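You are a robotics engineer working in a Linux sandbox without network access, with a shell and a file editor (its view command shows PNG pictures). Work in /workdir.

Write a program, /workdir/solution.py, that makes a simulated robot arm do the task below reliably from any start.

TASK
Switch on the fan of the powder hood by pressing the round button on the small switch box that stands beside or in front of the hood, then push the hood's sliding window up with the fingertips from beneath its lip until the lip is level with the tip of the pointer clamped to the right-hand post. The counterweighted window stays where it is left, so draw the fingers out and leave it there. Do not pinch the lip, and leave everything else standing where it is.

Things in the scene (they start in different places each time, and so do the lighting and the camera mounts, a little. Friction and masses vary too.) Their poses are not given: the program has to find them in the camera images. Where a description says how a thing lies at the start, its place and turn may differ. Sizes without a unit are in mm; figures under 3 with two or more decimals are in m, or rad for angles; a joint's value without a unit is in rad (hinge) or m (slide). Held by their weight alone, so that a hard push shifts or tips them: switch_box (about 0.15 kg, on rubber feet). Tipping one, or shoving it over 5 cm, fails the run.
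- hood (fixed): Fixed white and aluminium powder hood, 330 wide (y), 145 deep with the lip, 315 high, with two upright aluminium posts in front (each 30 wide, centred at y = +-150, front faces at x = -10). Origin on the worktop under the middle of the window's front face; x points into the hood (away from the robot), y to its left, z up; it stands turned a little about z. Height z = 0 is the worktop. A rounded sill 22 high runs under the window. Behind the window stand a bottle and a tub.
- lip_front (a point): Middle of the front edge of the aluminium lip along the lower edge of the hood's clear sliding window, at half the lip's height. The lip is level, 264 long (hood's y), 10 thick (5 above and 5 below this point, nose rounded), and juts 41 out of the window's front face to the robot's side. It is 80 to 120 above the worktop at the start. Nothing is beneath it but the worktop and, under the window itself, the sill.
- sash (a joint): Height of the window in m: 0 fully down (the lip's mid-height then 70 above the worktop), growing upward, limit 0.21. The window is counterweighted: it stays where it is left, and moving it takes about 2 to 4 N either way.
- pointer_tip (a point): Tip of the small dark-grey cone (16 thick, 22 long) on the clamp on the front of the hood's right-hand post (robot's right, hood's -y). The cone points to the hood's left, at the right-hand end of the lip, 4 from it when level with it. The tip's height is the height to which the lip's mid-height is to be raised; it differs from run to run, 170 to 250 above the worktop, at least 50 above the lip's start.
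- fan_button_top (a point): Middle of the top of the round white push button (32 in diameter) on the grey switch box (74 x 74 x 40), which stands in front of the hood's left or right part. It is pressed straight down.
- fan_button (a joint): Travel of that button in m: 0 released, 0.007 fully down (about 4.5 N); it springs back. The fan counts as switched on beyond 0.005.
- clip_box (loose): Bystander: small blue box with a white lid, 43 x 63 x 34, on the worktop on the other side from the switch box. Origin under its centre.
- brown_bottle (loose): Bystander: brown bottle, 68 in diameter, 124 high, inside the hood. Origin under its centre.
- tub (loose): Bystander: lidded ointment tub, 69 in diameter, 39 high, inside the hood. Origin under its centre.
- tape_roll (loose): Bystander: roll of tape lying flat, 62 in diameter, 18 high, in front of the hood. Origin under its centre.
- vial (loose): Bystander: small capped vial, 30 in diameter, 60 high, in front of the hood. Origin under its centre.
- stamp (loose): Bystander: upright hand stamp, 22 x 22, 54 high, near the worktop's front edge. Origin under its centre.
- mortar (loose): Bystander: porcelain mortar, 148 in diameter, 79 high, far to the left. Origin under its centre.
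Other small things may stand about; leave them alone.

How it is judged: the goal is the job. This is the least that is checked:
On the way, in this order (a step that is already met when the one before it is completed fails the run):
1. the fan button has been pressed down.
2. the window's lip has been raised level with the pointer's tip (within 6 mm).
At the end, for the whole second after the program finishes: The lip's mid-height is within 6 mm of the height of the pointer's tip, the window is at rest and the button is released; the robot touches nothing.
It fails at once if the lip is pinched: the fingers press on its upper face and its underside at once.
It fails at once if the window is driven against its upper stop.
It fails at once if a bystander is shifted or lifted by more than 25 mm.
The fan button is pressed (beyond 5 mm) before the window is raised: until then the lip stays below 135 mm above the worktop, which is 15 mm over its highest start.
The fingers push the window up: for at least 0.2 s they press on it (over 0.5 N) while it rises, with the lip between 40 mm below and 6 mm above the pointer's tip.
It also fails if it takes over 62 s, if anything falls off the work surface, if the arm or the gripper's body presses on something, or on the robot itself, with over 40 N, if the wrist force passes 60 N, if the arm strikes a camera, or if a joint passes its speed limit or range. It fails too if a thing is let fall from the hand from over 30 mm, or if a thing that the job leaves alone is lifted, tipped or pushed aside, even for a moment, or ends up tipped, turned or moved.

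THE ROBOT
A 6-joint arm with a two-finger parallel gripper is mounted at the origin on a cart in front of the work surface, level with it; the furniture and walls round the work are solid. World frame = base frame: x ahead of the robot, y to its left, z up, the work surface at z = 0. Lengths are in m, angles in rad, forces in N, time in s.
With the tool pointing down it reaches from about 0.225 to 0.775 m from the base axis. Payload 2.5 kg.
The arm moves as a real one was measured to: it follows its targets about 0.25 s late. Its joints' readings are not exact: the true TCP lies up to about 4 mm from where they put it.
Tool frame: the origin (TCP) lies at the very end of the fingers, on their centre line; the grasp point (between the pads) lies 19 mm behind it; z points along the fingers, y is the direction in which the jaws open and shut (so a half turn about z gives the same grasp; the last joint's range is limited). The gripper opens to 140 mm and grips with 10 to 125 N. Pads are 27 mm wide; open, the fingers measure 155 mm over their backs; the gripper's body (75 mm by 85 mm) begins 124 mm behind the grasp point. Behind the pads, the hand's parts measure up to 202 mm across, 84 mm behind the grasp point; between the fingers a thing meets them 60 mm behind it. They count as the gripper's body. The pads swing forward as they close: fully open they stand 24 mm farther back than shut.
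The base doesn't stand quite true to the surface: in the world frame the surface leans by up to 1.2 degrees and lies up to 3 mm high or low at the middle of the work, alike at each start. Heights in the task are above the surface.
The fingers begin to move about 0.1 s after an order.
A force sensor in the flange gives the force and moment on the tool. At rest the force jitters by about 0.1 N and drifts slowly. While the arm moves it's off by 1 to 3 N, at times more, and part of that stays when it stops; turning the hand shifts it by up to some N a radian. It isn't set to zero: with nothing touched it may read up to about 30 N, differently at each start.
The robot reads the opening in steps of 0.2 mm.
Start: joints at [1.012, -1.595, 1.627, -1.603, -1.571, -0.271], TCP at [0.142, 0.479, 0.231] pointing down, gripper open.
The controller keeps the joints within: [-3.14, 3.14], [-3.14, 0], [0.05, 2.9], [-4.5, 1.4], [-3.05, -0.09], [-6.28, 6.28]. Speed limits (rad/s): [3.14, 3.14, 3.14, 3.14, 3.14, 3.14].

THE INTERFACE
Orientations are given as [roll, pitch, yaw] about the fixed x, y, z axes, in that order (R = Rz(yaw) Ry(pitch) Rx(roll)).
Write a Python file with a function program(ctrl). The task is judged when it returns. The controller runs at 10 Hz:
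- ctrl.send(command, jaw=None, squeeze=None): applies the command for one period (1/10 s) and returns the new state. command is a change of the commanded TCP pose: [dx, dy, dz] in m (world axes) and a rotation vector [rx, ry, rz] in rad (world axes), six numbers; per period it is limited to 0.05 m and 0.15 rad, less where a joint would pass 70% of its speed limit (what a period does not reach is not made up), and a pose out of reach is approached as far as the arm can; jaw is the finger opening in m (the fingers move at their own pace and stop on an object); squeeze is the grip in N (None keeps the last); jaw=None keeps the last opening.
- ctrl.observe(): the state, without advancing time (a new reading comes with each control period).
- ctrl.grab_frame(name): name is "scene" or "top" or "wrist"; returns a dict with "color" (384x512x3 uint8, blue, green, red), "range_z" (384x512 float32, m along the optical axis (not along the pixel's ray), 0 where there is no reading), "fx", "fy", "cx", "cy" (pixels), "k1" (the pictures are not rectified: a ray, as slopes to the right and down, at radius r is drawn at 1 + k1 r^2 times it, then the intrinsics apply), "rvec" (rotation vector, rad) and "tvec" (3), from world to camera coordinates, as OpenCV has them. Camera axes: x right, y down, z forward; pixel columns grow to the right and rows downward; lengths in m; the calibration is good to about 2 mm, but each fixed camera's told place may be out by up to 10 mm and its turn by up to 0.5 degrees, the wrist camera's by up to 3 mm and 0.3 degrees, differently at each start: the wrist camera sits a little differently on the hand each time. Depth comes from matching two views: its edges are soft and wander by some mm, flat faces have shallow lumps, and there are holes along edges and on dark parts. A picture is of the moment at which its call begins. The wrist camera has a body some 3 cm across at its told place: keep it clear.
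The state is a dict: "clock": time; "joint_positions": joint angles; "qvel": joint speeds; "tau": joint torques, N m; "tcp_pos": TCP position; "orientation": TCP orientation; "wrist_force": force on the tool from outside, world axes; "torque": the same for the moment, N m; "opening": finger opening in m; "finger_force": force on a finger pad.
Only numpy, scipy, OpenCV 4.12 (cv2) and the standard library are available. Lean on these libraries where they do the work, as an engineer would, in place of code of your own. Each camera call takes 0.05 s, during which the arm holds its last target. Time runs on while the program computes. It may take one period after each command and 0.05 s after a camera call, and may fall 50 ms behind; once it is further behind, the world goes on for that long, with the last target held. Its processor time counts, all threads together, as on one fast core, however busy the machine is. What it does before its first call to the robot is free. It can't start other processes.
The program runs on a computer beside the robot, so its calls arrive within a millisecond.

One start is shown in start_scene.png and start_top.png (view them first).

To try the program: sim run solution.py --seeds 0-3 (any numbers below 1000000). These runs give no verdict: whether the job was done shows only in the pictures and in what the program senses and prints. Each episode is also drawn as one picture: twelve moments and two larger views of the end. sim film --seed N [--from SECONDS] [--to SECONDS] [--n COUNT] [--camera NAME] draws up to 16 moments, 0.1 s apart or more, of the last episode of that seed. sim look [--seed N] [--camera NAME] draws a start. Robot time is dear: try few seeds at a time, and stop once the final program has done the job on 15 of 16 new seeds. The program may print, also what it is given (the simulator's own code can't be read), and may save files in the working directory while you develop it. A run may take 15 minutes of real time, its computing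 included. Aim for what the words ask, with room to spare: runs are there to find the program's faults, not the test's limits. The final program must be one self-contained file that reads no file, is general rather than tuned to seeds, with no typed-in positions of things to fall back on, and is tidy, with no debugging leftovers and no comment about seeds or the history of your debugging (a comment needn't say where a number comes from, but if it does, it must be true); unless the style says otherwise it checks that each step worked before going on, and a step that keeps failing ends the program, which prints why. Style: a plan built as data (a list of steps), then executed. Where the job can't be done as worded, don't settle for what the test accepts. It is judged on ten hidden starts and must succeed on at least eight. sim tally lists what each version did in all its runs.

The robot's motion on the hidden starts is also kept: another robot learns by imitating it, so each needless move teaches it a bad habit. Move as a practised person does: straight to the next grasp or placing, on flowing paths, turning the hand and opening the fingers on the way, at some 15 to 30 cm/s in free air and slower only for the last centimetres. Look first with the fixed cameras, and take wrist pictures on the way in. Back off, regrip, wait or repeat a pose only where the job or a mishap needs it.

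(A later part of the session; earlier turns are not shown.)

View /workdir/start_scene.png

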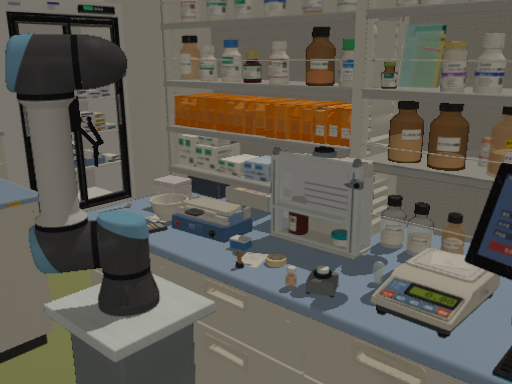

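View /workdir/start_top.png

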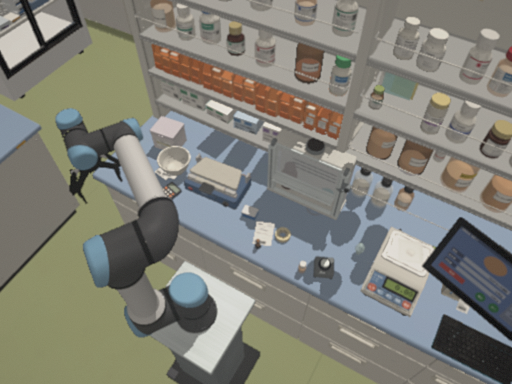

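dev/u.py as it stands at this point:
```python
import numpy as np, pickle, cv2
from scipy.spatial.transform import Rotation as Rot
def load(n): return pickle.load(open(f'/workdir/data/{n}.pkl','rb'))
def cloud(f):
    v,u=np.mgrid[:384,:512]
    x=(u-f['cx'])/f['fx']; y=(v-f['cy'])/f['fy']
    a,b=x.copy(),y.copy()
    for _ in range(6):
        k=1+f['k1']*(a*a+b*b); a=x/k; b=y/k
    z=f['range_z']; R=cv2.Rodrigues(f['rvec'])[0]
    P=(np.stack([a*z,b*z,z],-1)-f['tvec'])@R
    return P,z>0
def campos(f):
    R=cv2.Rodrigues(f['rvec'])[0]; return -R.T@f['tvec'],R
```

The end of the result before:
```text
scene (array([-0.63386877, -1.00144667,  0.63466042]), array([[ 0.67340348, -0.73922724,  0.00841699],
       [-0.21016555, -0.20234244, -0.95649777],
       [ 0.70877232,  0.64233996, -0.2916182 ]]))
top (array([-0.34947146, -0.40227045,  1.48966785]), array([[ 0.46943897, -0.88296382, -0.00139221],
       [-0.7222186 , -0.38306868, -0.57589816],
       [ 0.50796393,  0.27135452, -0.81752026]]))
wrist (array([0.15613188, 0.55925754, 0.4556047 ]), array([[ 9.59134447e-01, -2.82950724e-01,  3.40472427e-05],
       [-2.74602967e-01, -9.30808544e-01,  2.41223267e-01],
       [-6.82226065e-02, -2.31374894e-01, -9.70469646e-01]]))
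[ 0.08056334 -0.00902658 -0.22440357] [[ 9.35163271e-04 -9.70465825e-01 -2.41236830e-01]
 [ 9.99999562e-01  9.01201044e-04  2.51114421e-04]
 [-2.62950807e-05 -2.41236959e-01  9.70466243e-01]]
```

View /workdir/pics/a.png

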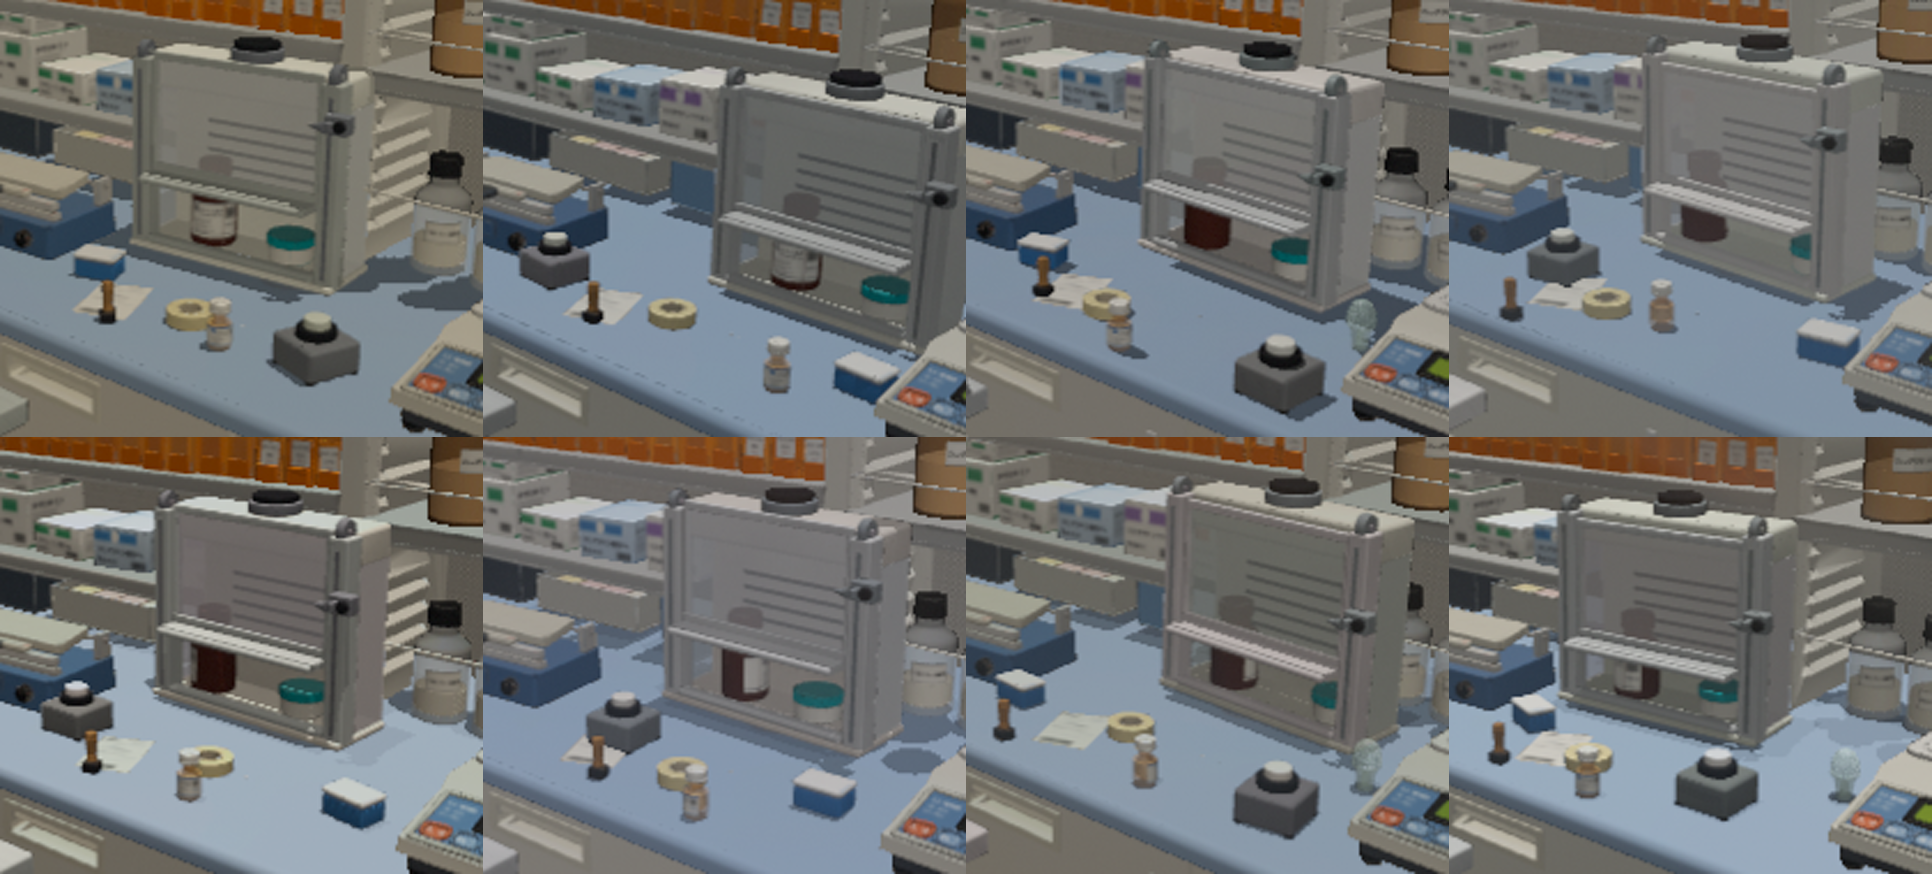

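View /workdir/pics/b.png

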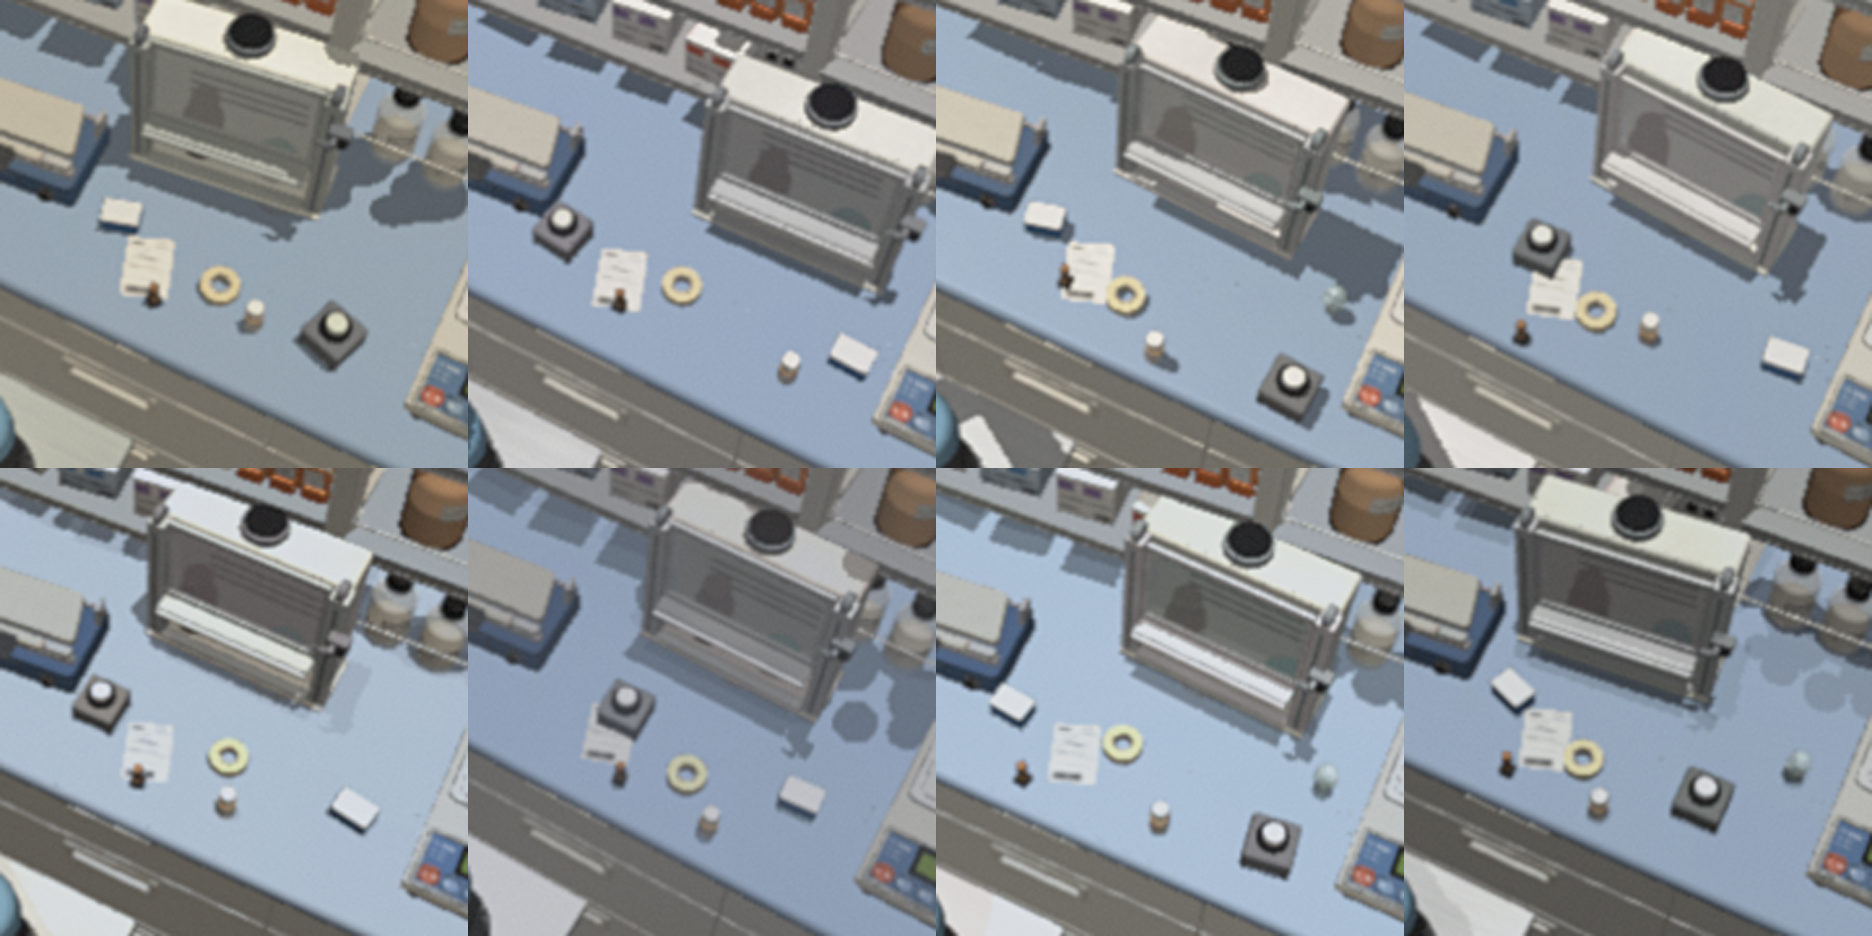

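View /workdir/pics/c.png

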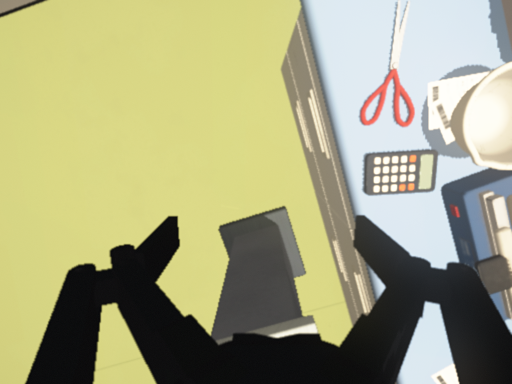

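```bash
cd /workdir; python3 -c "import matplotlib; print(matplotlib.__version__)"; cat > dev/v2.py <<'E'
import sys; sys.path.insert(0,'dev')
from u import *
def plan(P,C,x0=.2,x1=1.0,y0=-.5,y1=.5,s=600):
    im=np.zeros((int((x1-x0)*s),int((y1-y0)*s),3),np.uint8)
    o=np.argsort(P[:,2]); P=P[o]; C=C[o]
    for p,c in zip(P,C):
        cv2.circle(im,(int((y1-p[1])*s),int((x1-p[0])*s)),1,tuple(int(k) for k in c),-1)
    for x in np.arange(x0,x1,.1): cv2.line(im,(0,int((x1-x)*s)),(8,int((x1-x)*s)),(255,255,255))
    return im
out=[]
for i in [0,1]:
    d=load(f'g{i}'); row=[]
    for n in ['scene','top']:
        P,ok=cloud(d[n]); ok&=(P[...,2]>-.02)&(P[...,2]<.35)
        P=P[ok]; C=cv2.applyColorMap(np.clip(P[:,2]/.3*255+15,0,255).astype(np.uint8)[:,None],cv2.COLORMAP_TURBO)[:,0]
        row.append(plan(P,C))
    z=d['scene']['range_z'][130:320,200:410]
    row.append(cv2.resize(cv2.applyColorMap(np.clip((z-1.3)/.8*255,0,255).astype(np.uint8),cv2.COLORMAP_TURBO),(540,480),interpolation=0))
    out.append(np.hstack(row))
cv2.imwrite('pics/a.png',np.vstack(out))
E
python3 dev/v2.py
```

View /workdir/pics/a.png

```text
Traceback (most recent call last):
  File "<string>", line 1, in <module>
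    import matplotlib; print(matplotlib.__version__)
    ^^^^^^^^^^^^^^^^^
ModuleNotFoundError: No module named 'matplotlib'
```

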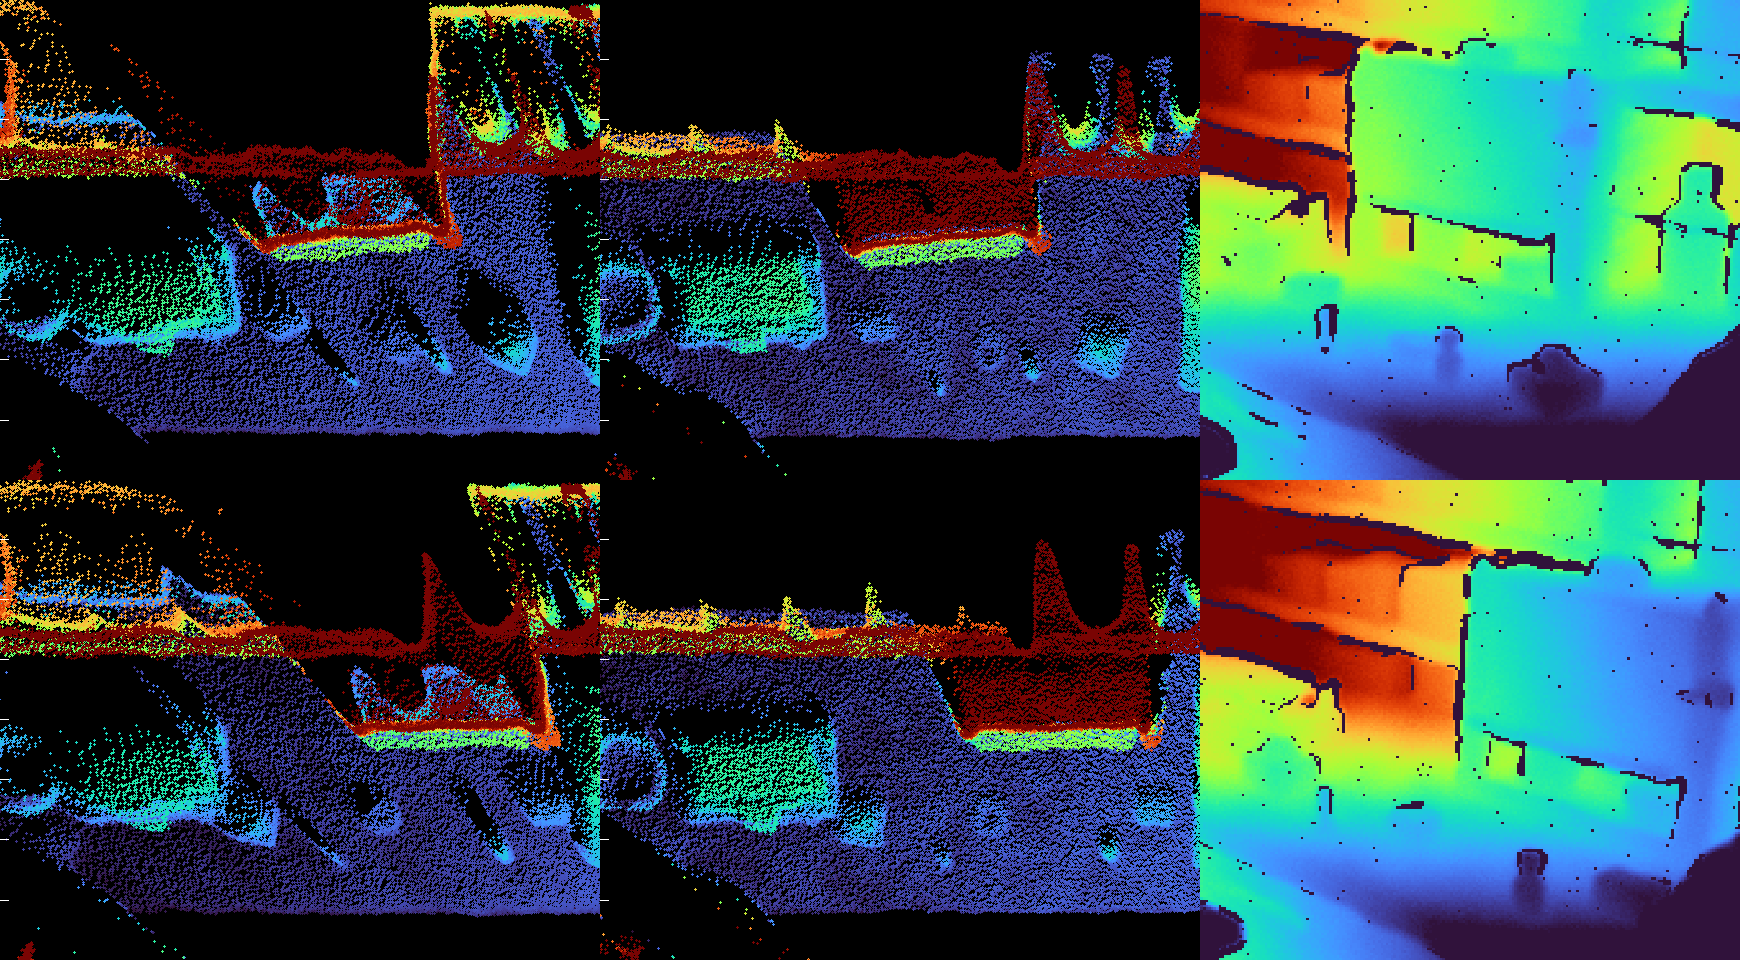

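```bash
cd /workdir; cat > dev/kin.py <<'E'
import numpy as np
from scipy.spatial.transform import Rotation as Rot
from scipy.optimize import least_squares
D=[.1625,0,0,.1333,.0997,.0996+.244];A=[0,-.425,-.3922,0,0,0];AL=[np.pi/2,0,0,np.pi/2,-np.pi/2,0]
def fk(q):
    T=np.diag([-1.,-1,1,1]);out=[]
    for t,d,a,al in zip(q,D,A,AL):
        c,s,ca,sa=np.cos(t),np.sin(t),np.cos(al),np.sin(al)
        T=T@np.array([[c,-s*ca,s*sa,a*c],[s,c*ca,-c*sa,a*s],[0,sa,ca,d],[0,0,0,1]]);out.append(T)
    return out
q0=np.array([1.011696,-1.5945,1.627212,-1.6035,-1.5708,-0.27132])
R0=Rot.from_euler('xyz',[np.pi,0,1.283016]).as_matrix()
OFF=fk(q0)[-1][:3,:3].T@R0
def ik(p,R,q=np.array([-.4,-1.3,2.3,-3.3,-1.3,0.])):
    def f(q):
        T=fk(q)[-1];return np.r_[T[:3,3]-p,.3*Rot.from_matrix(T[:3,:3]@OFF@R.T).as_rotvec()]
    r=least_squares(f,q);return r.x,r.cost
def hand(yaw,dip):
    return (Rot.from_euler('z',yaw)*Rot.from_euler('y',-(np.pi/2-dip))*Rot.from_euler('x',np.pi)).as_matrix()
if __name__=='__main__':
    np.set_printoptions(precision=2,suppress=True,linewidth=160)
    print(fk(q0)[-1][:3,3],OFF)
    for dip in [15,25,30,35]:
      for x in [.5,.58]:
        for y,yaw in [(0,0),(-.15,0),(-.05,.15),(-.05,-.15)]:
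          for z in [.05,.22]:
            q,c=ik(np.array([x,y,z]),hand(yaw,np.radians(dip)))
            T=fk(q)
            print(dip,x,y,yaw,z,q,'%.0e'%c,'J4',T[2][:3,3],T[3][:3,3],'J5',T[4][:3,3])
E
python3 dev/kin.py
```

```text
[0.14 0.48 0.23] [[ 0.  1. -0.]
 [-1.  0. -0.]
 [-0.  0.  1.]]
15 0.5 0 0 0.05 [-0.92 -0.09  2.83 -5.47 -0.7  -0.32] 2e-18 J4 [ 0.04 -0.05  0.05] [0.14 0.03 0.05] J5 [0.17 0.   0.14]
15 0.5 0 0 0.22 [-0.92 -1.8   2.95 -3.88 -0.7  -0.32] 3e-28 J4 [ 0.04 -0.05  0.22] [0.14 0.03 0.22] J5 [0.17 0.   0.31]
15 0.5 -0.15 0 0.05 [-1.36 -0.48  2.82 -4.58 -0.33 -0.88] 6e-19 J4 [ 0.02 -0.1   0.08] [ 0.15 -0.07  0.08] J5 [ 0.17 -0.15  0.14]
15 0.5 -0.15 0 0.22 [-1.36 -1.86  2.82 -3.19 -0.33 -0.88] 4e-27 J4 [ 0.02 -0.1   0.25] [ 0.15 -0.07  0.25] J5 [ 0.17 -0.15  0.31]
15 0.5 -0.05 0.15 0.05 [-1.26 -0.23  2.92 -4.79 -0.31 -1.01] 1e-28 J4 [ 0.02 -0.06  0.09] [ 0.15 -0.02  0.09] J5 [ 0.17 -0.1   0.14]
15 0.5 -0.05 0.15 0.22 [-1.26 -2.15  2.87 -2.83 -0.31 -1.01] 1e-19 J4 [ 0.02 -0.06  0.26] [ 0.15 -0.02  0.26] J5 [ 0.17 -0.1   0.31]
15 0.5 -0.05 -0.15 0.05 [-0.89 -0.16  2.81 -5.44 -0.86 -0.23] 3e-29 J4 [ 0.05 -0.06  0.05] [0.15 0.03 0.05] J5 [ 0.17 -0.    0.14]
15 0.5 -0.05 -0.15 0.22 [-0.89 -1.72  2.93 -4.01 -0.86 -0.23] 4e-30 J4 [ 0.05 -0.06  0.22] [0.15 0.03 0.22] J5 [ 0.17 -0.    0.31]
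15 0.58 0 0 0.05 [-0.57 -0.57  2.62 -4.87 -1.03 -0.16] 9e-29 J4 [ 0.15 -0.1   0.04] [0.22 0.02 0.04] J5 [0.25 0.   0.14]
15 0.58 0 0 0.22 [-0.57 -1.45  2.69 -4.07 -1.03 -0.16] 9e-27 J4 [ 0.15 -0.1   0.21] [0.22 0.02 0.21] J5 [0.25 0.   0.31]
15 0.58 -0.15 0 0.05 [-1.02 -0.66  2.55 -4.56 -0.6  -0.4 ] 5e-26 J4 [ 0.11 -0.18  0.05] [ 0.22 -0.11  0.05] J5 [ 0.25 -0.15  0.14]
15 0.58 -0.15 0 0.22 [-1.02 -1.42  2.6  -3.85 -0.6  -0.4 ] 6e-18 J4 [ 0.11 -0.18  0.22] [ 0.22 -0.11  0.22] J5 [ 0.25 -0.15  0.31]
15 0.58 -0.05 0.15 0.05 [-0.89 -0.62  2.6  -4.63 -0.59 -0.42] 4e-22 J4 [ 0.12 -0.15  0.05] [ 0.22 -0.06  0.05] J5 [ 0.25 -0.1   0.14]
15 0.58 -0.05 0.15 0.22 [-0.89 -1.47  2.66 -3.85 -0.59 -0.42] 6e-19 J4 [ 0.12 -0.15  0.22] [ 0.22 -0.06  0.22] J5 [ 0.25 -0.1   0.31]
15 0.58 -0.05 -0.15 0.05 [-0.56 -0.59  2.6  -4.87 -1.18 -0.11] 7e-18 J4 [ 0.16 -0.1   0.04] [0.23 0.01 0.04] J5 [ 0.25 -0.    0.14]
15 0.58 -0.05 -0.15 0.22 [-0.56 -1.44  2.67 -4.09 -1.18 -0.11] 3e-27 J4 [ 0.16 -0.1   0.21] [0.23 0.01 0.21] J5 [ 0.25 -0.    0.31]
25 0.5 0 0 0.05 [-0.78 -0.54  2.93 -4.95 -0.88 -0.4 ] 1e-25 J4 [ 0.06 -0.06  0.11] [0.15 0.04 0.11] J5 [0.19 0.   0.2 ]
25 0.5 0 0 0.22 [-0.78 -2.16  2.8  -3.2  -0.88 -0.4 ] 3e-16 J4 [ 0.06 -0.06  0.28] [0.15 0.04 0.28] J5 [0.19 0.   0.37]
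25 0.5 -0.15 0 0.05 [-1.26 -0.97  2.86 -4.05 -0.53 -0.92] 1e-19 J4 [ 0.04 -0.11  0.14] [ 0.16 -0.07  0.14] J5 [ 0.19 -0.15  0.2 ]
25 0.5 -0.15 0 0.22 [-1.26 -2.07  2.68 -2.77 -0.53 -0.92] 1e-27 J4 [ 0.04 -0.11  0.31] [ 0.16 -0.07  0.31] J5 [ 0.19 -0.15  0.37]
25 0.5 -0.05 0.15 0.05 [-1.13 -0.86  2.95 -4.2  -0.52 -0.96] 5e-20 J4 [ 0.04 -0.08  0.14] [ 0.16 -0.02  0.14] J5 [ 0.19 -0.1   0.2 ]
25 0.5 -0.05 0.15 0.22 [-1.13 -2.24  2.72 -2.6  -0.52 -0.96] 2e-16 J4 [ 0.04 -0.08  0.31] [ 0.16 -0.02  0.31] J5 [ 0.19 -0.1   0.37]
25 0.5 -0.05 -0.15 0.05 [-0.78 -0.59  2.9  -4.93 -1.   -0.3 ] 2e-27 J4 [ 0.06 -0.06  0.11] [0.16 0.03 0.11] J5 [ 0.19 -0.    0.2 ]
25 0.5 -0.05 -0.15 0.22 [-0.78 -2.09  2.79 -3.31 -1.   -0.3 ] 2e-18 J4 [ 0.06 -0.06  0.28] [0.16 0.03 0.28] J5 [ 0.19 -0.    0.37]
25 0.58 0 0 0.05 [-0.52 -0.88  2.67 -4.44 -1.1  -0.24] 6e-20 J4 [ 0.16 -0.09  0.11] [0.23 0.02 0.11] J5 [0.27 0.   0.2 ]
25 0.58 0 0 0.22 [-0.52 -1.71  2.61 -3.54 -1.1  -0.24] 3e-17 J4 [ 0.16 -0.09  0.28] [0.23 0.02 0.28] J5 [0.27 0.   0.37]
25 0.58 -0.15 0 0.05 [-0.96 -0.95  2.6  -4.11 -0.74 -0.54] 1e-19 J4 [ 0.12 -0.18  0.12] [ 0.23 -0.1   0.12] J5 [ 0.27 -0.15  0.2 ]
25 0.58 -0.15 0 0.22 [-0.96 -1.67  2.53 -3.32 -0.74 -0.54] 2e-24 J4 [ 0.12 -0.18  0.29] [ 0.23 -0.1   0.29] J5 [ 0.27 -0.15  0.37]
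25 0.58 -0.05 0.15 0.05 [-0.82 -0.94  2.66 -4.17 -0.73 -0.55] 1e-19 J4 [ 0.13 -0.14  0.12] [ 0.23 -0.05  0.12] J5 [ 0.27 -0.1   0.2 ]
25 0.58 -0.05 0.15 0.22 [-0.82 -1.73  2.58 -3.3  -0.73 -0.55] 5e-25 J4 [ 0.13 -0.14  0.29] [ 0.23 -0.05  0.29] J5 [ 0.27 -0.1   0.37]
25 0.58 -0.05 -0.15 0.05 [-0.52 -0.88  2.65 -4.45 -1.23 -0.16] 2e-20 J4 [ 0.17 -0.1   0.11] [0.23 0.02 0.11] J5 [ 0.27 -0.    0.2 ]
25 0.58 -0.05 -0.15 0.22 [-0.52 -1.69  2.59 -3.58 -1.23 -0.16] 1e-18 J4 [ 0.17 -0.1   0.28] [0.23 0.02 0.28] J5 [ 0.27 -0.    0.37]
30 0.5 0 0 0.05 [-0.72 -0.9   2.93 -4.52 -0.96 -0.41] 1e-27 J4 [ 0.07 -0.06  0.14] [0.16 0.04 0.14] J5 [0.2  0.   0.22]
30 0.5 0 0 0.22 [-0.72 -2.2   2.71 -3.01 -0.96 -0.41] 1e-17 J4 [ 0.07 -0.06  0.31] [0.16 0.04 0.31] J5 [0.2  0.   0.39]
30 0.5 -0.15 0 0.05 [-1.2  -1.21  2.83 -3.76 -0.63 -0.9 ] 3e-23 J4 [ 0.05 -0.12  0.17] [ 0.17 -0.07  0.17] J5 [ 0.2  -0.15  0.22]
30 0.5 -0.15 0 0.22 [-1.2  -2.09  2.61 -2.65 -0.63 -0.9 ] 2e-23 J4 [ 0.05 -0.12  0.34] [ 0.17 -0.07  0.34] J5 [ 0.2  -0.15  0.39]
30 0.5 -0.05 0.15 0.05 [-1.06 -1.19  2.91 -3.84 -0.63 -0.92] 5e-21 J4 [ 0.05 -0.09  0.17] [ 0.16 -0.02  0.17] J5 [ 0.21 -0.09  0.22]
30 0.5 -0.05 0.15 0.22 [-1.06 -2.23  2.65 -2.54 -0.63 -0.92] 2e-22 J4 [ 0.05 -0.09  0.34] [ 0.16 -0.02  0.34] J5 [ 0.21 -0.09  0.39]
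30 0.5 -0.05 -0.15 0.05 [-0.73 -0.91  2.9  -4.53 -1.08 -0.32] 2e-16 J4 [ 0.07 -0.07  0.14] [0.16 0.03 0.14] J5 [ 0.21 -0.01  0.22]
30 0.5 -0.05 -0.15 0.22 [-0.73 -2.15  2.71 -3.1  -1.08 -0.32] 1e-19 J4 [ 0.07 -0.07  0.31] [0.16 0.03 0.31] J5 [ 0.21 -0.01  0.39]
30 0.58 0 0 0.05 [-0.49 -1.05  2.66 -4.18 -1.15 -0.26] 3e-27 J4 [ 0.17 -0.09  0.14] [0.23 0.03 0.14] J5 [0.28 0.   0.22]
30 0.58 0 0 0.22 [-0.49 -1.79  2.54 -3.32 -1.15 -0.26] 2e-17 J4 [ 0.17 -0.09  0.31] [0.23 0.03 0.31] J5 [0.28 0.   0.39]
30 0.58 -0.15 0 0.05 [-0.92 -1.1   2.6  -3.88 -0.81 -0.58] 4e-25 J4 [ 0.13 -0.18  0.15] [ 0.24 -0.1   0.15] J5 [ 0.28 -0.15  0.22]
30 0.58 -0.15 0 0.22 [-0.92 -1.74  2.47 -3.11 -0.81 -0.58] 9e-27 J4 [ 0.13 -0.18  0.32] [ 0.24 -0.1   0.32] J5 [ 0.28 -0.15  0.39]
30 0.58 -0.05 0.15 0.05 [-0.78 -1.1   2.65 -3.92 -0.8  -0.59] 1e-25 J4 [ 0.14 -0.14  0.15] [ 0.24 -0.05  0.15] J5 [ 0.29 -0.09  0.22]
30 0.58 -0.05 0.15 0.22 [-0.78 -1.8   2.51 -3.09 -0.8  -0.59] 9e-27 J4 [ 0.14 -0.14  0.32] [ 0.24 -0.05  0.32] J5 [ 0.29 -0.09  0.39]
30 0.58 -0.05 -0.15 0.05 [-0.5  -1.04  2.65 -4.2  -1.27 -0.18] 2e-27 J4 [ 0.18 -0.1   0.14] [0.24 0.02 0.14] J5 [ 0.29 -0.01  0.22]
30 0.58 -0.05 -0.15 0.22 [-0.5  -1.76  2.53 -3.36 -1.27 -0.18] 7e-19 J4 [ 0.18 -0.1   0.31] [0.24 0.02 0.31] J5 [ 0.29 -0.01  0.39]
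35 0.5 0 0 0.05 [-0.66 -1.23  2.89 -4.08 -1.05 -0.42] 3e-28 J4 [ 0.08 -0.07  0.17] [0.17 0.04 0.17] J5 [0.22 0.   0.25]
35 0.5 0 0 0.22 [-0.66 -2.2   2.63 -2.85 -1.05 -0.42] 6e-19 J4 [ 0.08 -0.07  0.34] [0.17 0.04 0.34] J5 [0.22 0.   0.42]
35 0.5 -0.15 0 0.05 [-1.13 -1.4   2.79 -3.51 -0.74 -0.88] 5e-19 J4 [ 0.06 -0.13  0.2 ] [ 0.18 -0.07  0.2 ] J5 [ 0.22 -0.15  0.25]
35 0.5 -0.15 0 0.22 [-1.13 -2.09  2.53 -2.56 -0.74 -0.88] 3e-27 J4 [ 0.06 -0.13  0.37] [ 0.18 -0.07  0.37] J5 [ 0.22 -0.15  0.42]
35 0.5 -0.05 0.15 0.05 [-0.98 -1.43  2.86 -3.54 -0.74 -0.89] 2e-18 J4 [ 0.06 -0.1   0.2 ] [ 0.17 -0.02  0.2 ] J5 [ 0.22 -0.09  0.25]
35 0.5 -0.05 0.15 0.22 [-0.98 -2.21  2.57 -2.48 -0.74 -0.89] 3e-26 J4 [ 0.06 -0.1   0.37] [ 0.17 -0.02  0.37] J5 [ 0.22 -0.09  0.42]
35 0.5 -0.05 -0.15 0.05 [-0.68 -1.21  2.87 -4.12 -1.14 -0.32] 3e-28 J4 [ 0.09 -0.07  0.17] [0.17 0.03 0.17] J5 [ 0.22 -0.01  0.25]
35 0.5 -0.05 -0.15 0.22 [-0.68 -2.16  2.63 -2.93 -1.14 -0.32] 1e-20 J4 [ 0.09 -0.07  0.34] [0.17 0.03 0.34] J5 [ 0.22 -0.01  0.42]
35 0.58 0 0 0.05 [-0.46 -1.19  2.64 -3.92 -1.2  -0.28] 2e-19 J4 [ 0.18 -0.09  0.17] [0.24 0.03 0.17] J5 [0.3  0.   0.25]
35 0.58 0 0 0.22 [-0.46 -1.83  2.47 -3.12 -1.2  -0.28] 9e-18 J4 [ 0.18 -0.09  0.34] [0.24 0.03 0.34] J5 [0.3  0.   0.42]
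35 0.58 -0.15 0 0.05 [-0.88 -1.22  2.57 -3.66 -0.89 -0.6 ] 1e-16 J4 [ 0.15 -0.18  0.18] [ 0.25 -0.09  0.18] J5 [ 0.3  -0.15  0.25]
35 0.58 -0.15 0 0.22 [-0.88 -1.77  2.4  -2.93 -0.89 -0.6 ] 7e-29 J4 [ 0.15 -0.18  0.35] [ 0.25 -0.09  0.35] J5 [ 0.3  -0.15  0.42]
35 0.58 -0.05 0.15 0.05 [-0.73 -1.24  2.62 -3.68 -0.89 -0.61] 4e-17 J4 [ 0.16 -0.14  0.18] [ 0.25 -0.04  0.18] J5 [ 0.3  -0.09  0.25]
35 0.58 -0.05 0.15 0.22 [-0.73 -1.83  2.44 -2.91 -0.89 -0.61] 3e-28 J4 [ 0.16 -0.14  0.35] [ 0.25 -0.04  0.35] J5 [ 0.3  -0.09  0.42]
35 0.58 -0.05 -0.15 0.05 [-0.48 -1.18  2.62 -3.95 -1.3  -0.2 ] 3e-19 J4 [ 0.19 -0.1   0.17] [0.25 0.02 0.17] J5 [ 0.3  -0.01  0.25]
35 0.58 -0.05 -0.15 0.22 [-0.48 -1.81  2.46 -3.16 -1.3  -0.2 ] 5e-19 J4 [ 0.19 -0.1   0.34] [0.25 0.02 0.34] J5 [ 0.3  -0.01  0.42]
```

```bash
cd /workdir; cat > dev/v3.py <<'E'
import sys; sys.path.insert(0,'dev')
from u import *
np.set_printoptions(precision=4,suppress=True,linewidth=160)
def plane(P):
    Q=P[(abs(P[:,2])<.035)&(P[:,0]>.3)&(P[:,0]<.7)&(abs(P[:,1])<.4)]
    A=np.c_[Q[:,:2]-[.5,0],np.ones(len(Q))]; k=np.ones(len(Q),bool)
    for t in (.012,.006,.004,.004):
        c=np.linalg.lstsq(A[k],Q[k,2],rcond=None)[0]; k=abs(A@c-Q[:,2])<t
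    return c,np.std((A@c-Q[:,2])[k])
ims=[]
for i in range(8):
    d=load(f'g{i}');row=[]
    for n in ['scene','top']:
        P,ok=cloud(d[n]); C=d[n]['color'][ok];P=P[ok]; c,s=plane(P)
        P[:,2]-=np.c_[P[:,:2]-[.5,0],np.ones(len(P))]@c
        Q=P[(P[:,2]>.15)&(P[:,2]<.28)&(P[:,0]>.4)&(P[:,0]<.7)&(abs(P[:,1])<.4)]
        best=(0,)
        for a in np.radians(np.arange(-25,25,.5)):
            x=Q[:,:2]@[np.cos(a),np.sin(a)];h,e=np.histogram(x,np.arange(.3,.8,.004));h=h[1:]+h[:-1]
            if h.max()>best[0]:best=(h.max(),a,e[h.argmax()+1])
        _,a,x0=best
        H=np.c_[P[:,:2]@[np.cos(a),np.sin(a)]-x0,P[:,:2]@[-np.sin(a),np.cos(a)],P[:,2]]
        L=H[(H[:,0]<-.02)&(H[:,0]>-.05)&(H[:,2]>.07)&(H[:,2]<.135)&(abs(H[:,1])<.4)]
        print(i,n,c,'%.4f'%s,best[0],'%.1f %.3f'%(np.degrees(a),x0),np.percentile(L[:,1],[2,98]),np.median(L[:,2]))
        if i<4:
          im=np.zeros((350,700,3),np.uint8)
          K=H[(H[:,0]>-.08)&(H[:,0]<.03)&(H[:,2]<.35)&(H[:,2]>-.005)&(abs(H[:,1])<.35)]
          col=cv2.applyColorMap(np.clip((K[:,0]+.06)/.08*255,0,255).astype(np.uint8)[:,None],cv2.COLORMAP_TURBO)[:,0]
          for p,cc in zip(K,col): cv2.circle(im,(int(350-p[1]*1000),int(345-p[2]*1000)),1,tuple(map(int,cc)),-1)
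          row.append(im)
    if row: ims.append(np.hstack(row))
cv2.imwrite('pics/a.png',np.vstack(ims))
E
python3 dev/v3.py
```

View /workdir/pics/a.png

```text
0 scene [ 0.0074 -0.014   0.0079] 0.0020 1984 5.5 0.600 [-0.2654  0.2961] 0.10847412908167964
0 top [-0.0043 -0.0123  0.001 ] 0.0022 1169 6.0 0.592 [-0.2545  0.2951] 0.10315321708283318
1 scene [ 0.0252 -0.0205  0.0012] 0.0021 2721 1.5 0.584 [-0.3897  0.3295] 0.10216269296923075
1 top [-0.0045 -0.0241  0.0031] 0.0022 1295 1.0 0.584 [-0.3897  0.3356] 0.09894157972631487
2 scene [ 0.0063 -0.0081  0.008 ] 0.0020 2043 -3.5 0.604 [-0.2448  0.2649] 0.10518192097980379
2 top [ 0.0006 -0.0132  0.015 ] 0.0022 1108 -4.5 0.616 [-0.2336  0.1777] 0.10727340185488031
3 scene [-0.0044 -0.0158  0.0112] 0.0020 1989 -7.0 0.632 [-0.2285  0.0331] 0.09254084069334355
3 top [-0.0044 -0.0177  0.0112] 0.0022 1065 -6.5 0.632 [-0.2244  0.0326] 0.09463173437398738
4 scene [ 0.0055 -0.0211 -0.0014] 0.0020 1966 -2.5 0.628 [-0.1918  0.2168] 0.1123437473048698
4 top [-0.0004 -0.0197 -0.0005] 0.0022 1143 -3.0 0.624 [-0.1974  0.0513] 0.11178862635034847
5 scene [ 0.0095 -0.0186  0.0138] 0.0020 2207 -2.5 0.616 [-0.2476  0.2476] 0.11416988155123656
5 top [-0.0052 -0.0241  0.0079] 0.0022 1064 -2.0 0.612 [-0.2514  0.2416] 0.11652085437514925
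6 scene [ 0.0014 -0.021   0.0045] 0.0020 2184 -5.0 0.620 [-0.2623  0.0037] 0.10030625433857647
6 top [-0.006  -0.0188 -0.0101] 0.0022 1174 -5.5 0.624 [-0.2591 -0.002 ] 0.1014837151750506
7 scene [ 0.0096 -0.0135  0.0028] 0.0019 2034 5.5 0.572 [-0.2983  0.273 ] 0.09228436723771674
7 top [-0.0018 -0.0167  0.0072] 0.0022 1104 4.0 0.576 [-0.2369  0.3004] 0.09636198309002458
```

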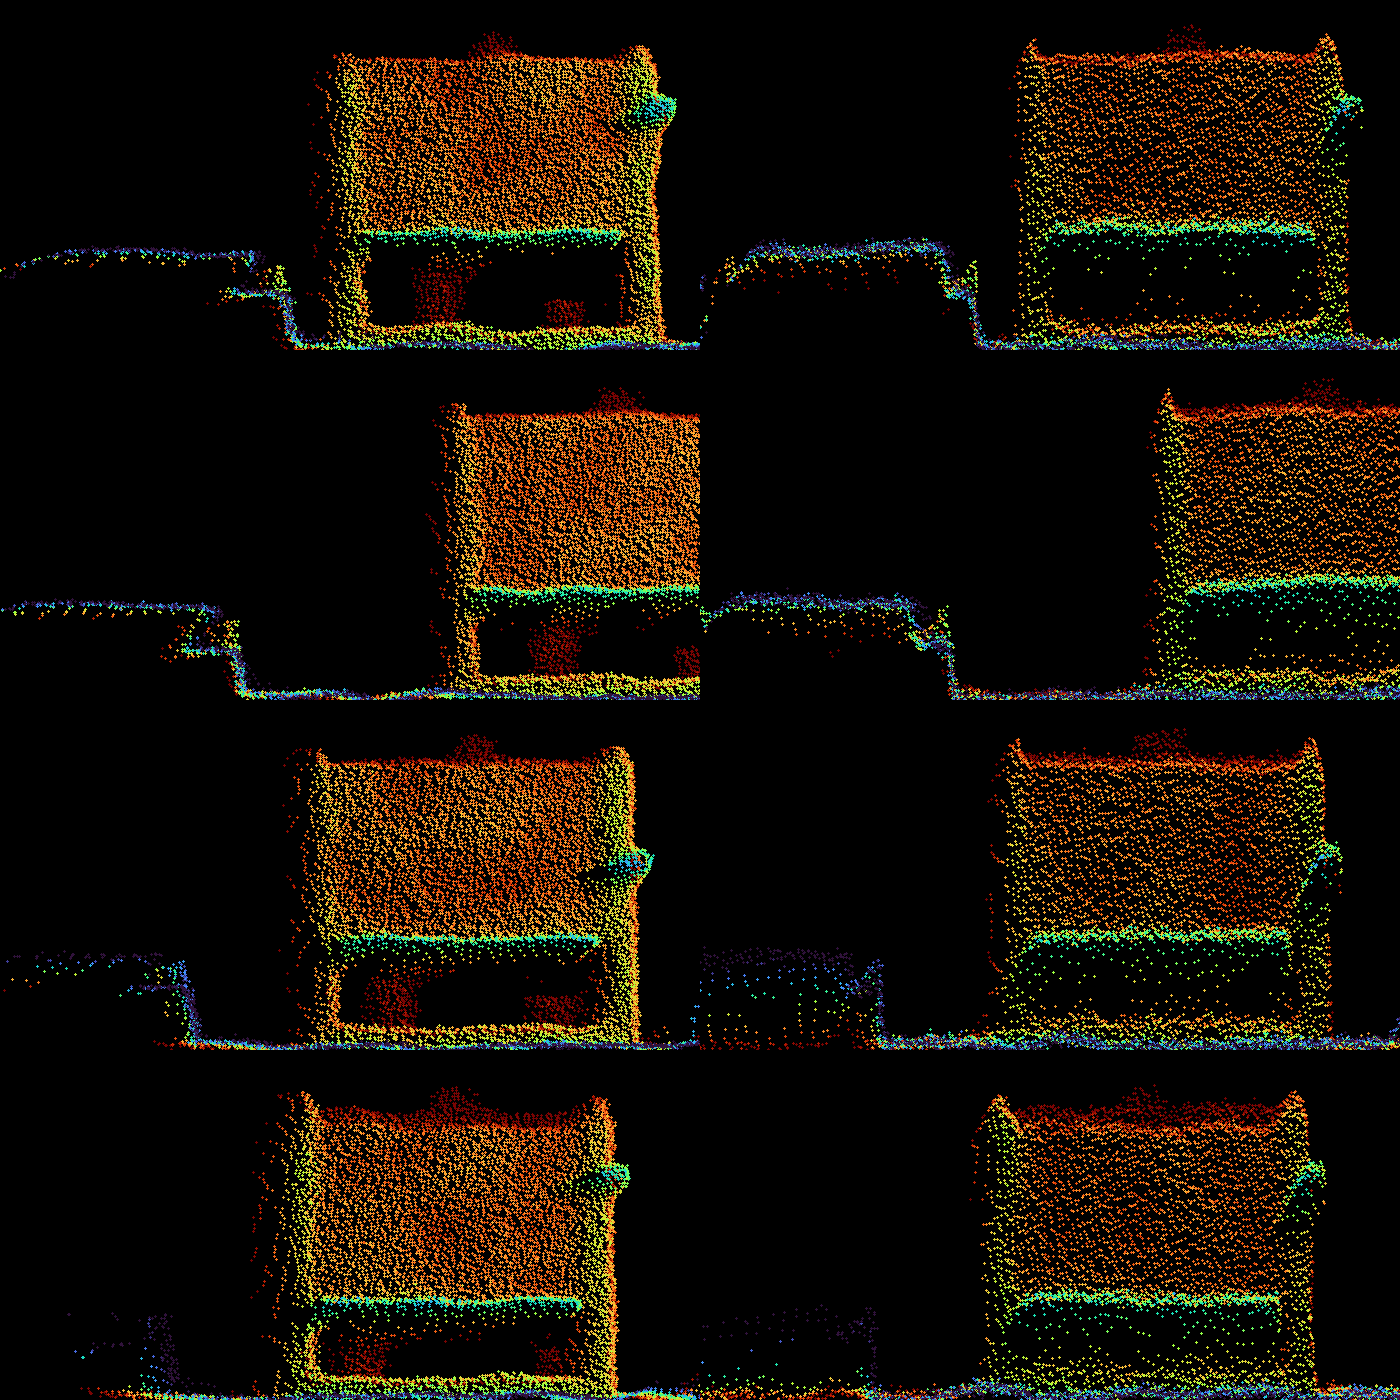

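```bash
cd /workdir; cat > dev/coarse.py <<'E'
import cv2
import numpy as np
from scipy.spatial.transform import Rotation

class View:
    def __init__(self, frame):
        self.K = np.array([[frame["fx"], 0, frame["cx"]], [0, frame["fy"], frame["cy"]], [0, 0, 1]])
        self.k1 = frame["k1"]
        self.R = Rotation.from_rotvec(frame["rvec"]).as_matrix()
        self.eye = -self.R.T @ frame["tvec"]
        self.depth = frame["range_z"]
        self.grey = cv2.cvtColor(frame["color"], cv2.COLOR_BGR2GRAY).astype(np.float32)
    def points(self, stride=1):
        v, u = np.nonzero(self.depth[::stride, ::stride])
        u, v = u * stride, v * stride
        drawn = (np.c_[u, v] - self.K[:2, 2]) / np.diag(self.K)[:2]
        s = drawn
        for _ in range(3):
            s = drawn / (1 + self.k1 * (s[:,:1]**2+s[:,1:]**2))
        return (np.c_[s, np.ones(len(s))] * self.depth[v, u, None]) @ self.R + self.eye
    def pixels(self, p):
        c = (p - self.eye) @ self.R.T
        s = c[..., :2] / c[..., 2:]
        s = s * (1 + self.k1 * (s ** 2).sum(-1, keepdims=True))
        return (s * np.diag(self.K)[:2] + self.K[:2, 2]).astype(np.float32)
    def sample(self, p):
        return cv2.remap(self.grey, self.pixels(p), None, cv2.INTER_LINEAR)

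def trimmed_fit(A, b, tols):
    keep = np.ones(len(b), bool)
    for t in tols:
        c = np.linalg.lstsq(A[keep], b[keep], rcond=None)[0]
        keep = abs(A @ c - b) < t
    return c, keep

def survey_one(view):
    P = view.points()
    P = P[(P[:,0]>.28)&(P[:,0]<.78)&(abs(P[:,1])<.55)&(P[:,2]>-.04)&(P[:,2]<.35)]
    Q = P[P[:,2]<.035]
    c,_ = trimmed_fit(np.c_[Q[:,:2],np.ones(len(Q))],Q[:,2],(.012,.006,.004,.004))
    P[:,2]-=P[:,:2]@c[:2]+c[2]
    Q=P[(P[:,2]>.15)&(P[:,2]<.28)&(P[:,0]<.7)]
    best=(0,)
    for a in np.radians(np.arange(-25,25,.5)):
        x=Q[:,:2]@[np.cos(a),np.sin(a)];h,e=np.histogram(x,125,(.3,.8));h=h[1:]+h[:-1]
        if h.max()>best[0]:best=(h.max(),a,e[h.argmax()+1])
    _,a,x0=best
    H=np.c_[P[:,:2]@[np.cos(a),np.sin(a)]-x0,P[:,:2]@[-np.sin(a),np.cos(a)],P[:,2]]
    F=H[(abs(H[:,0]+.004)<.012)&(H[:,2]>.14)&(H[:,2]<.28)]
    y0=np.mean(np.percentile(F[:,1],[2,98])); H[:,1]-=y0
    L=H[(abs(H[:,0]+.025)<.012)&(abs(H[:,1])<.11)&(H[:,2]>.06)&(H[:,2]<.15)]
    C=H[(H[:,0]<-.028)&(H[:,0]>-.07)&(abs(H[:,1]+.16)<.03)&(H[:,2]>.15)&(H[:,2]<.28)]
    o=Rotation.from_euler('z',a).apply([x0,y0,0])
    return dict(c=c,yaw=a,o=o,lip=np.median(L[:,2]),ptr=np.median(C[:,2]),n=len(C),P=P)

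def button(view,s,h=.058):
    x,y=np.meshgrid(np.arange(.28,.7,.002),np.arange(-.5,.5,.002),indexing='ij')
    c=s['c'];G=np.stack([x,y,c[0]*x+c[1]*y+c[2]+h],-1)
    im=np.log(view.sample(G)+10)
    r=np.hypot(*np.mgrid[-15:16,-15:16])*.002
    disc=(r<.013)/(r<.013).sum(); ring=((r>.019)&(r<.028));ring=ring/ring.sum()
    sc=cv2.filter2D(im,-1,disc-ring)
    i=np.unravel_index(sc.argmax(),sc.shape)
    sc2=sc.copy(); sc2[np.hypot(x-x[i],y-y[i])<.04]=0
    return G[i],sc[i],sc2.max(),im
E
cat > dev/v4.py <<'E'
import sys; sys.path.insert(0,'dev')
from u import *
from coarse import *
import time
np.set_printoptions(precision=3,suppress=True,linewidth=160)
ims=[]
for i in range(8):
    d=load(f'g{i}')
    for n in ['scene','top']:
        t=time.time();v=View(d[n]);s=survey_one(v);b=button(v,s)
        P=s['P'];hh=P[np.hypot(*(P[:,:2]-b[0][:2]).T)<.015,2]
        print(i,n,s['o'],'%.1f lip %.3f ptr %.3f %d'%(np.degrees(s['yaw']),s['lip'],s['ptr'],s['n']),b[0],'%.2f %.2f'%b[1:3],np.median(hh),Rot.from_euler('z',-s['yaw']).apply(b[0]-s['o']),'%.3f'%(time.time()-t))
    ims.append((np.exp(b[3])-10)[::-1,::-1])
cv2.imwrite('pics/a.png',np.vstack([np.hstack(ims[i:i+2]) for i in (0,2,4,6)]))
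E
python3 dev/v4.py
```

View /workdir/pics/a.png

```text
0 scene [ 0.612 -0.092  0.   ] 5.5 lip 0.111 ptr 0.236 75 [ 0.408 -0.36   0.07 ] 0.55 0.46 0.04837702736538852 [-0.228 -0.247  0.07 ] 0.056
0 top [ 0.604 -0.068  0.   ] 6.5 lip 0.116 ptr 0.237 48 [ 0.414 -0.336  0.064] 0.91 0.42 0.05947740982422485 [-0.219 -0.244  0.064] 0.045
1 scene [ 0.59  -0.252  0.   ] 0.5 lip 0.103 ptr 0.206 61 [0.434 0.08  0.056] 0.95 0.71 0.05732502931399533 [-0.153  0.334  0.056] 0.044
1 top [ 0.589 -0.258  0.   ] 1.0 lip 0.110 ptr 0.212 27 [0.428 0.062 0.06 ] 0.80 0.47 0.061513842045244294 [-0.155  0.323  0.06 ] 0.041
2 scene [ 0.595 -0.163  0.   ] -3.5 lip 0.106 ptr 0.182 67 [ 0.34  -0.404  0.07 ] 0.59 0.54 0.05445292738698726 [-0.24  -0.257  0.07 ] 0.041
2 top [ 0.605 -0.166  0.   ] -4.5 lip 0.108 ptr 0.184 29 [ 0.362 -0.402  0.079] 0.97 0.57 0.06146966693242793 [-0.224 -0.255  0.079] 0.042
3 scene [ 0.615 -0.18   0.   ] -7.0 lip 0.093 ptr 0.220 38 [ 0.454 -0.002  0.07 ] 0.54 0.43 0.054778582086588 [-0.181  0.157  0.07 ] 0.039
3 top [ 0.617 -0.171  0.   ] -6.5 lip 0.095 ptr 0.218 31 [ 0.452 -0.006  0.069] 0.85 0.46 0.06037877338825478 [-0.182  0.146  0.069] 0.037
4 scene [ 0.624 -0.102  0.   ] -2.5 lip 0.112 ptr 0.201 85 [0.448 0.066 0.055] 0.99 0.72 0.05280478651129694 [-0.183  0.16   0.055] 0.039
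4 top [ 0.619 -0.107  0.   ] -3.0 lip 0.113 ptr 0.205 30 [0.442 0.048 0.056] 0.78 0.44 0.055118767293224936 [-0.185  0.146  0.056] 0.043
5 scene [ 0.61  -0.156  0.   ] -2.5 lip 0.115 ptr 0.221 51 [ 0.58  -0.156  0.076] 0.48 0.43 0.016212737432105263 [-0.03  -0.002  0.076] 0.040
5 top [ 0.607 -0.158  0.   ] -2.0 lip 0.118 ptr 0.221 23 [ 0.444 -0.054  0.067] 0.63 0.39 0.05658522313579754 [-0.166  0.098  0.067] 0.039
6 scene [ 0.605 -0.194  0.   ] -5.0 lip 0.102 ptr 0.178 63 [0.384 0.048 0.062] 0.51 0.43 0.0030568067669783285 [-0.242  0.222  0.062] 0.041
6 top [ 0.608 -0.193  0.   ] -5.5 lip 0.103 ptr 0.177 29 [ 0.378 -0.378  0.055] 0.87 0.51 0.06403543333744267 [-0.212 -0.206  0.055] 0.039
7 scene [ 0.583 -0.09   0.   ] 5.5 lip 0.094 ptr 0.175 97 [0.4   0.002 0.06 ] 0.51 0.47 -0.0006828519096369122 [-0.174  0.109  0.06 ] 0.038
7 top [ 0.583 -0.076  0.   ] 4.0 lip 0.099 ptr 0.174 30 [ 0.412 -0.302  0.07 ] 0.90 0.51 0.05637789298133565 [-0.186 -0.214  0.07 ] 0.041
[ WARN:0@0.932] global loadsave.cpp:1063 imwrite_ Unsupported depth image for selected encoder is fallbacked to CV_8U.
```

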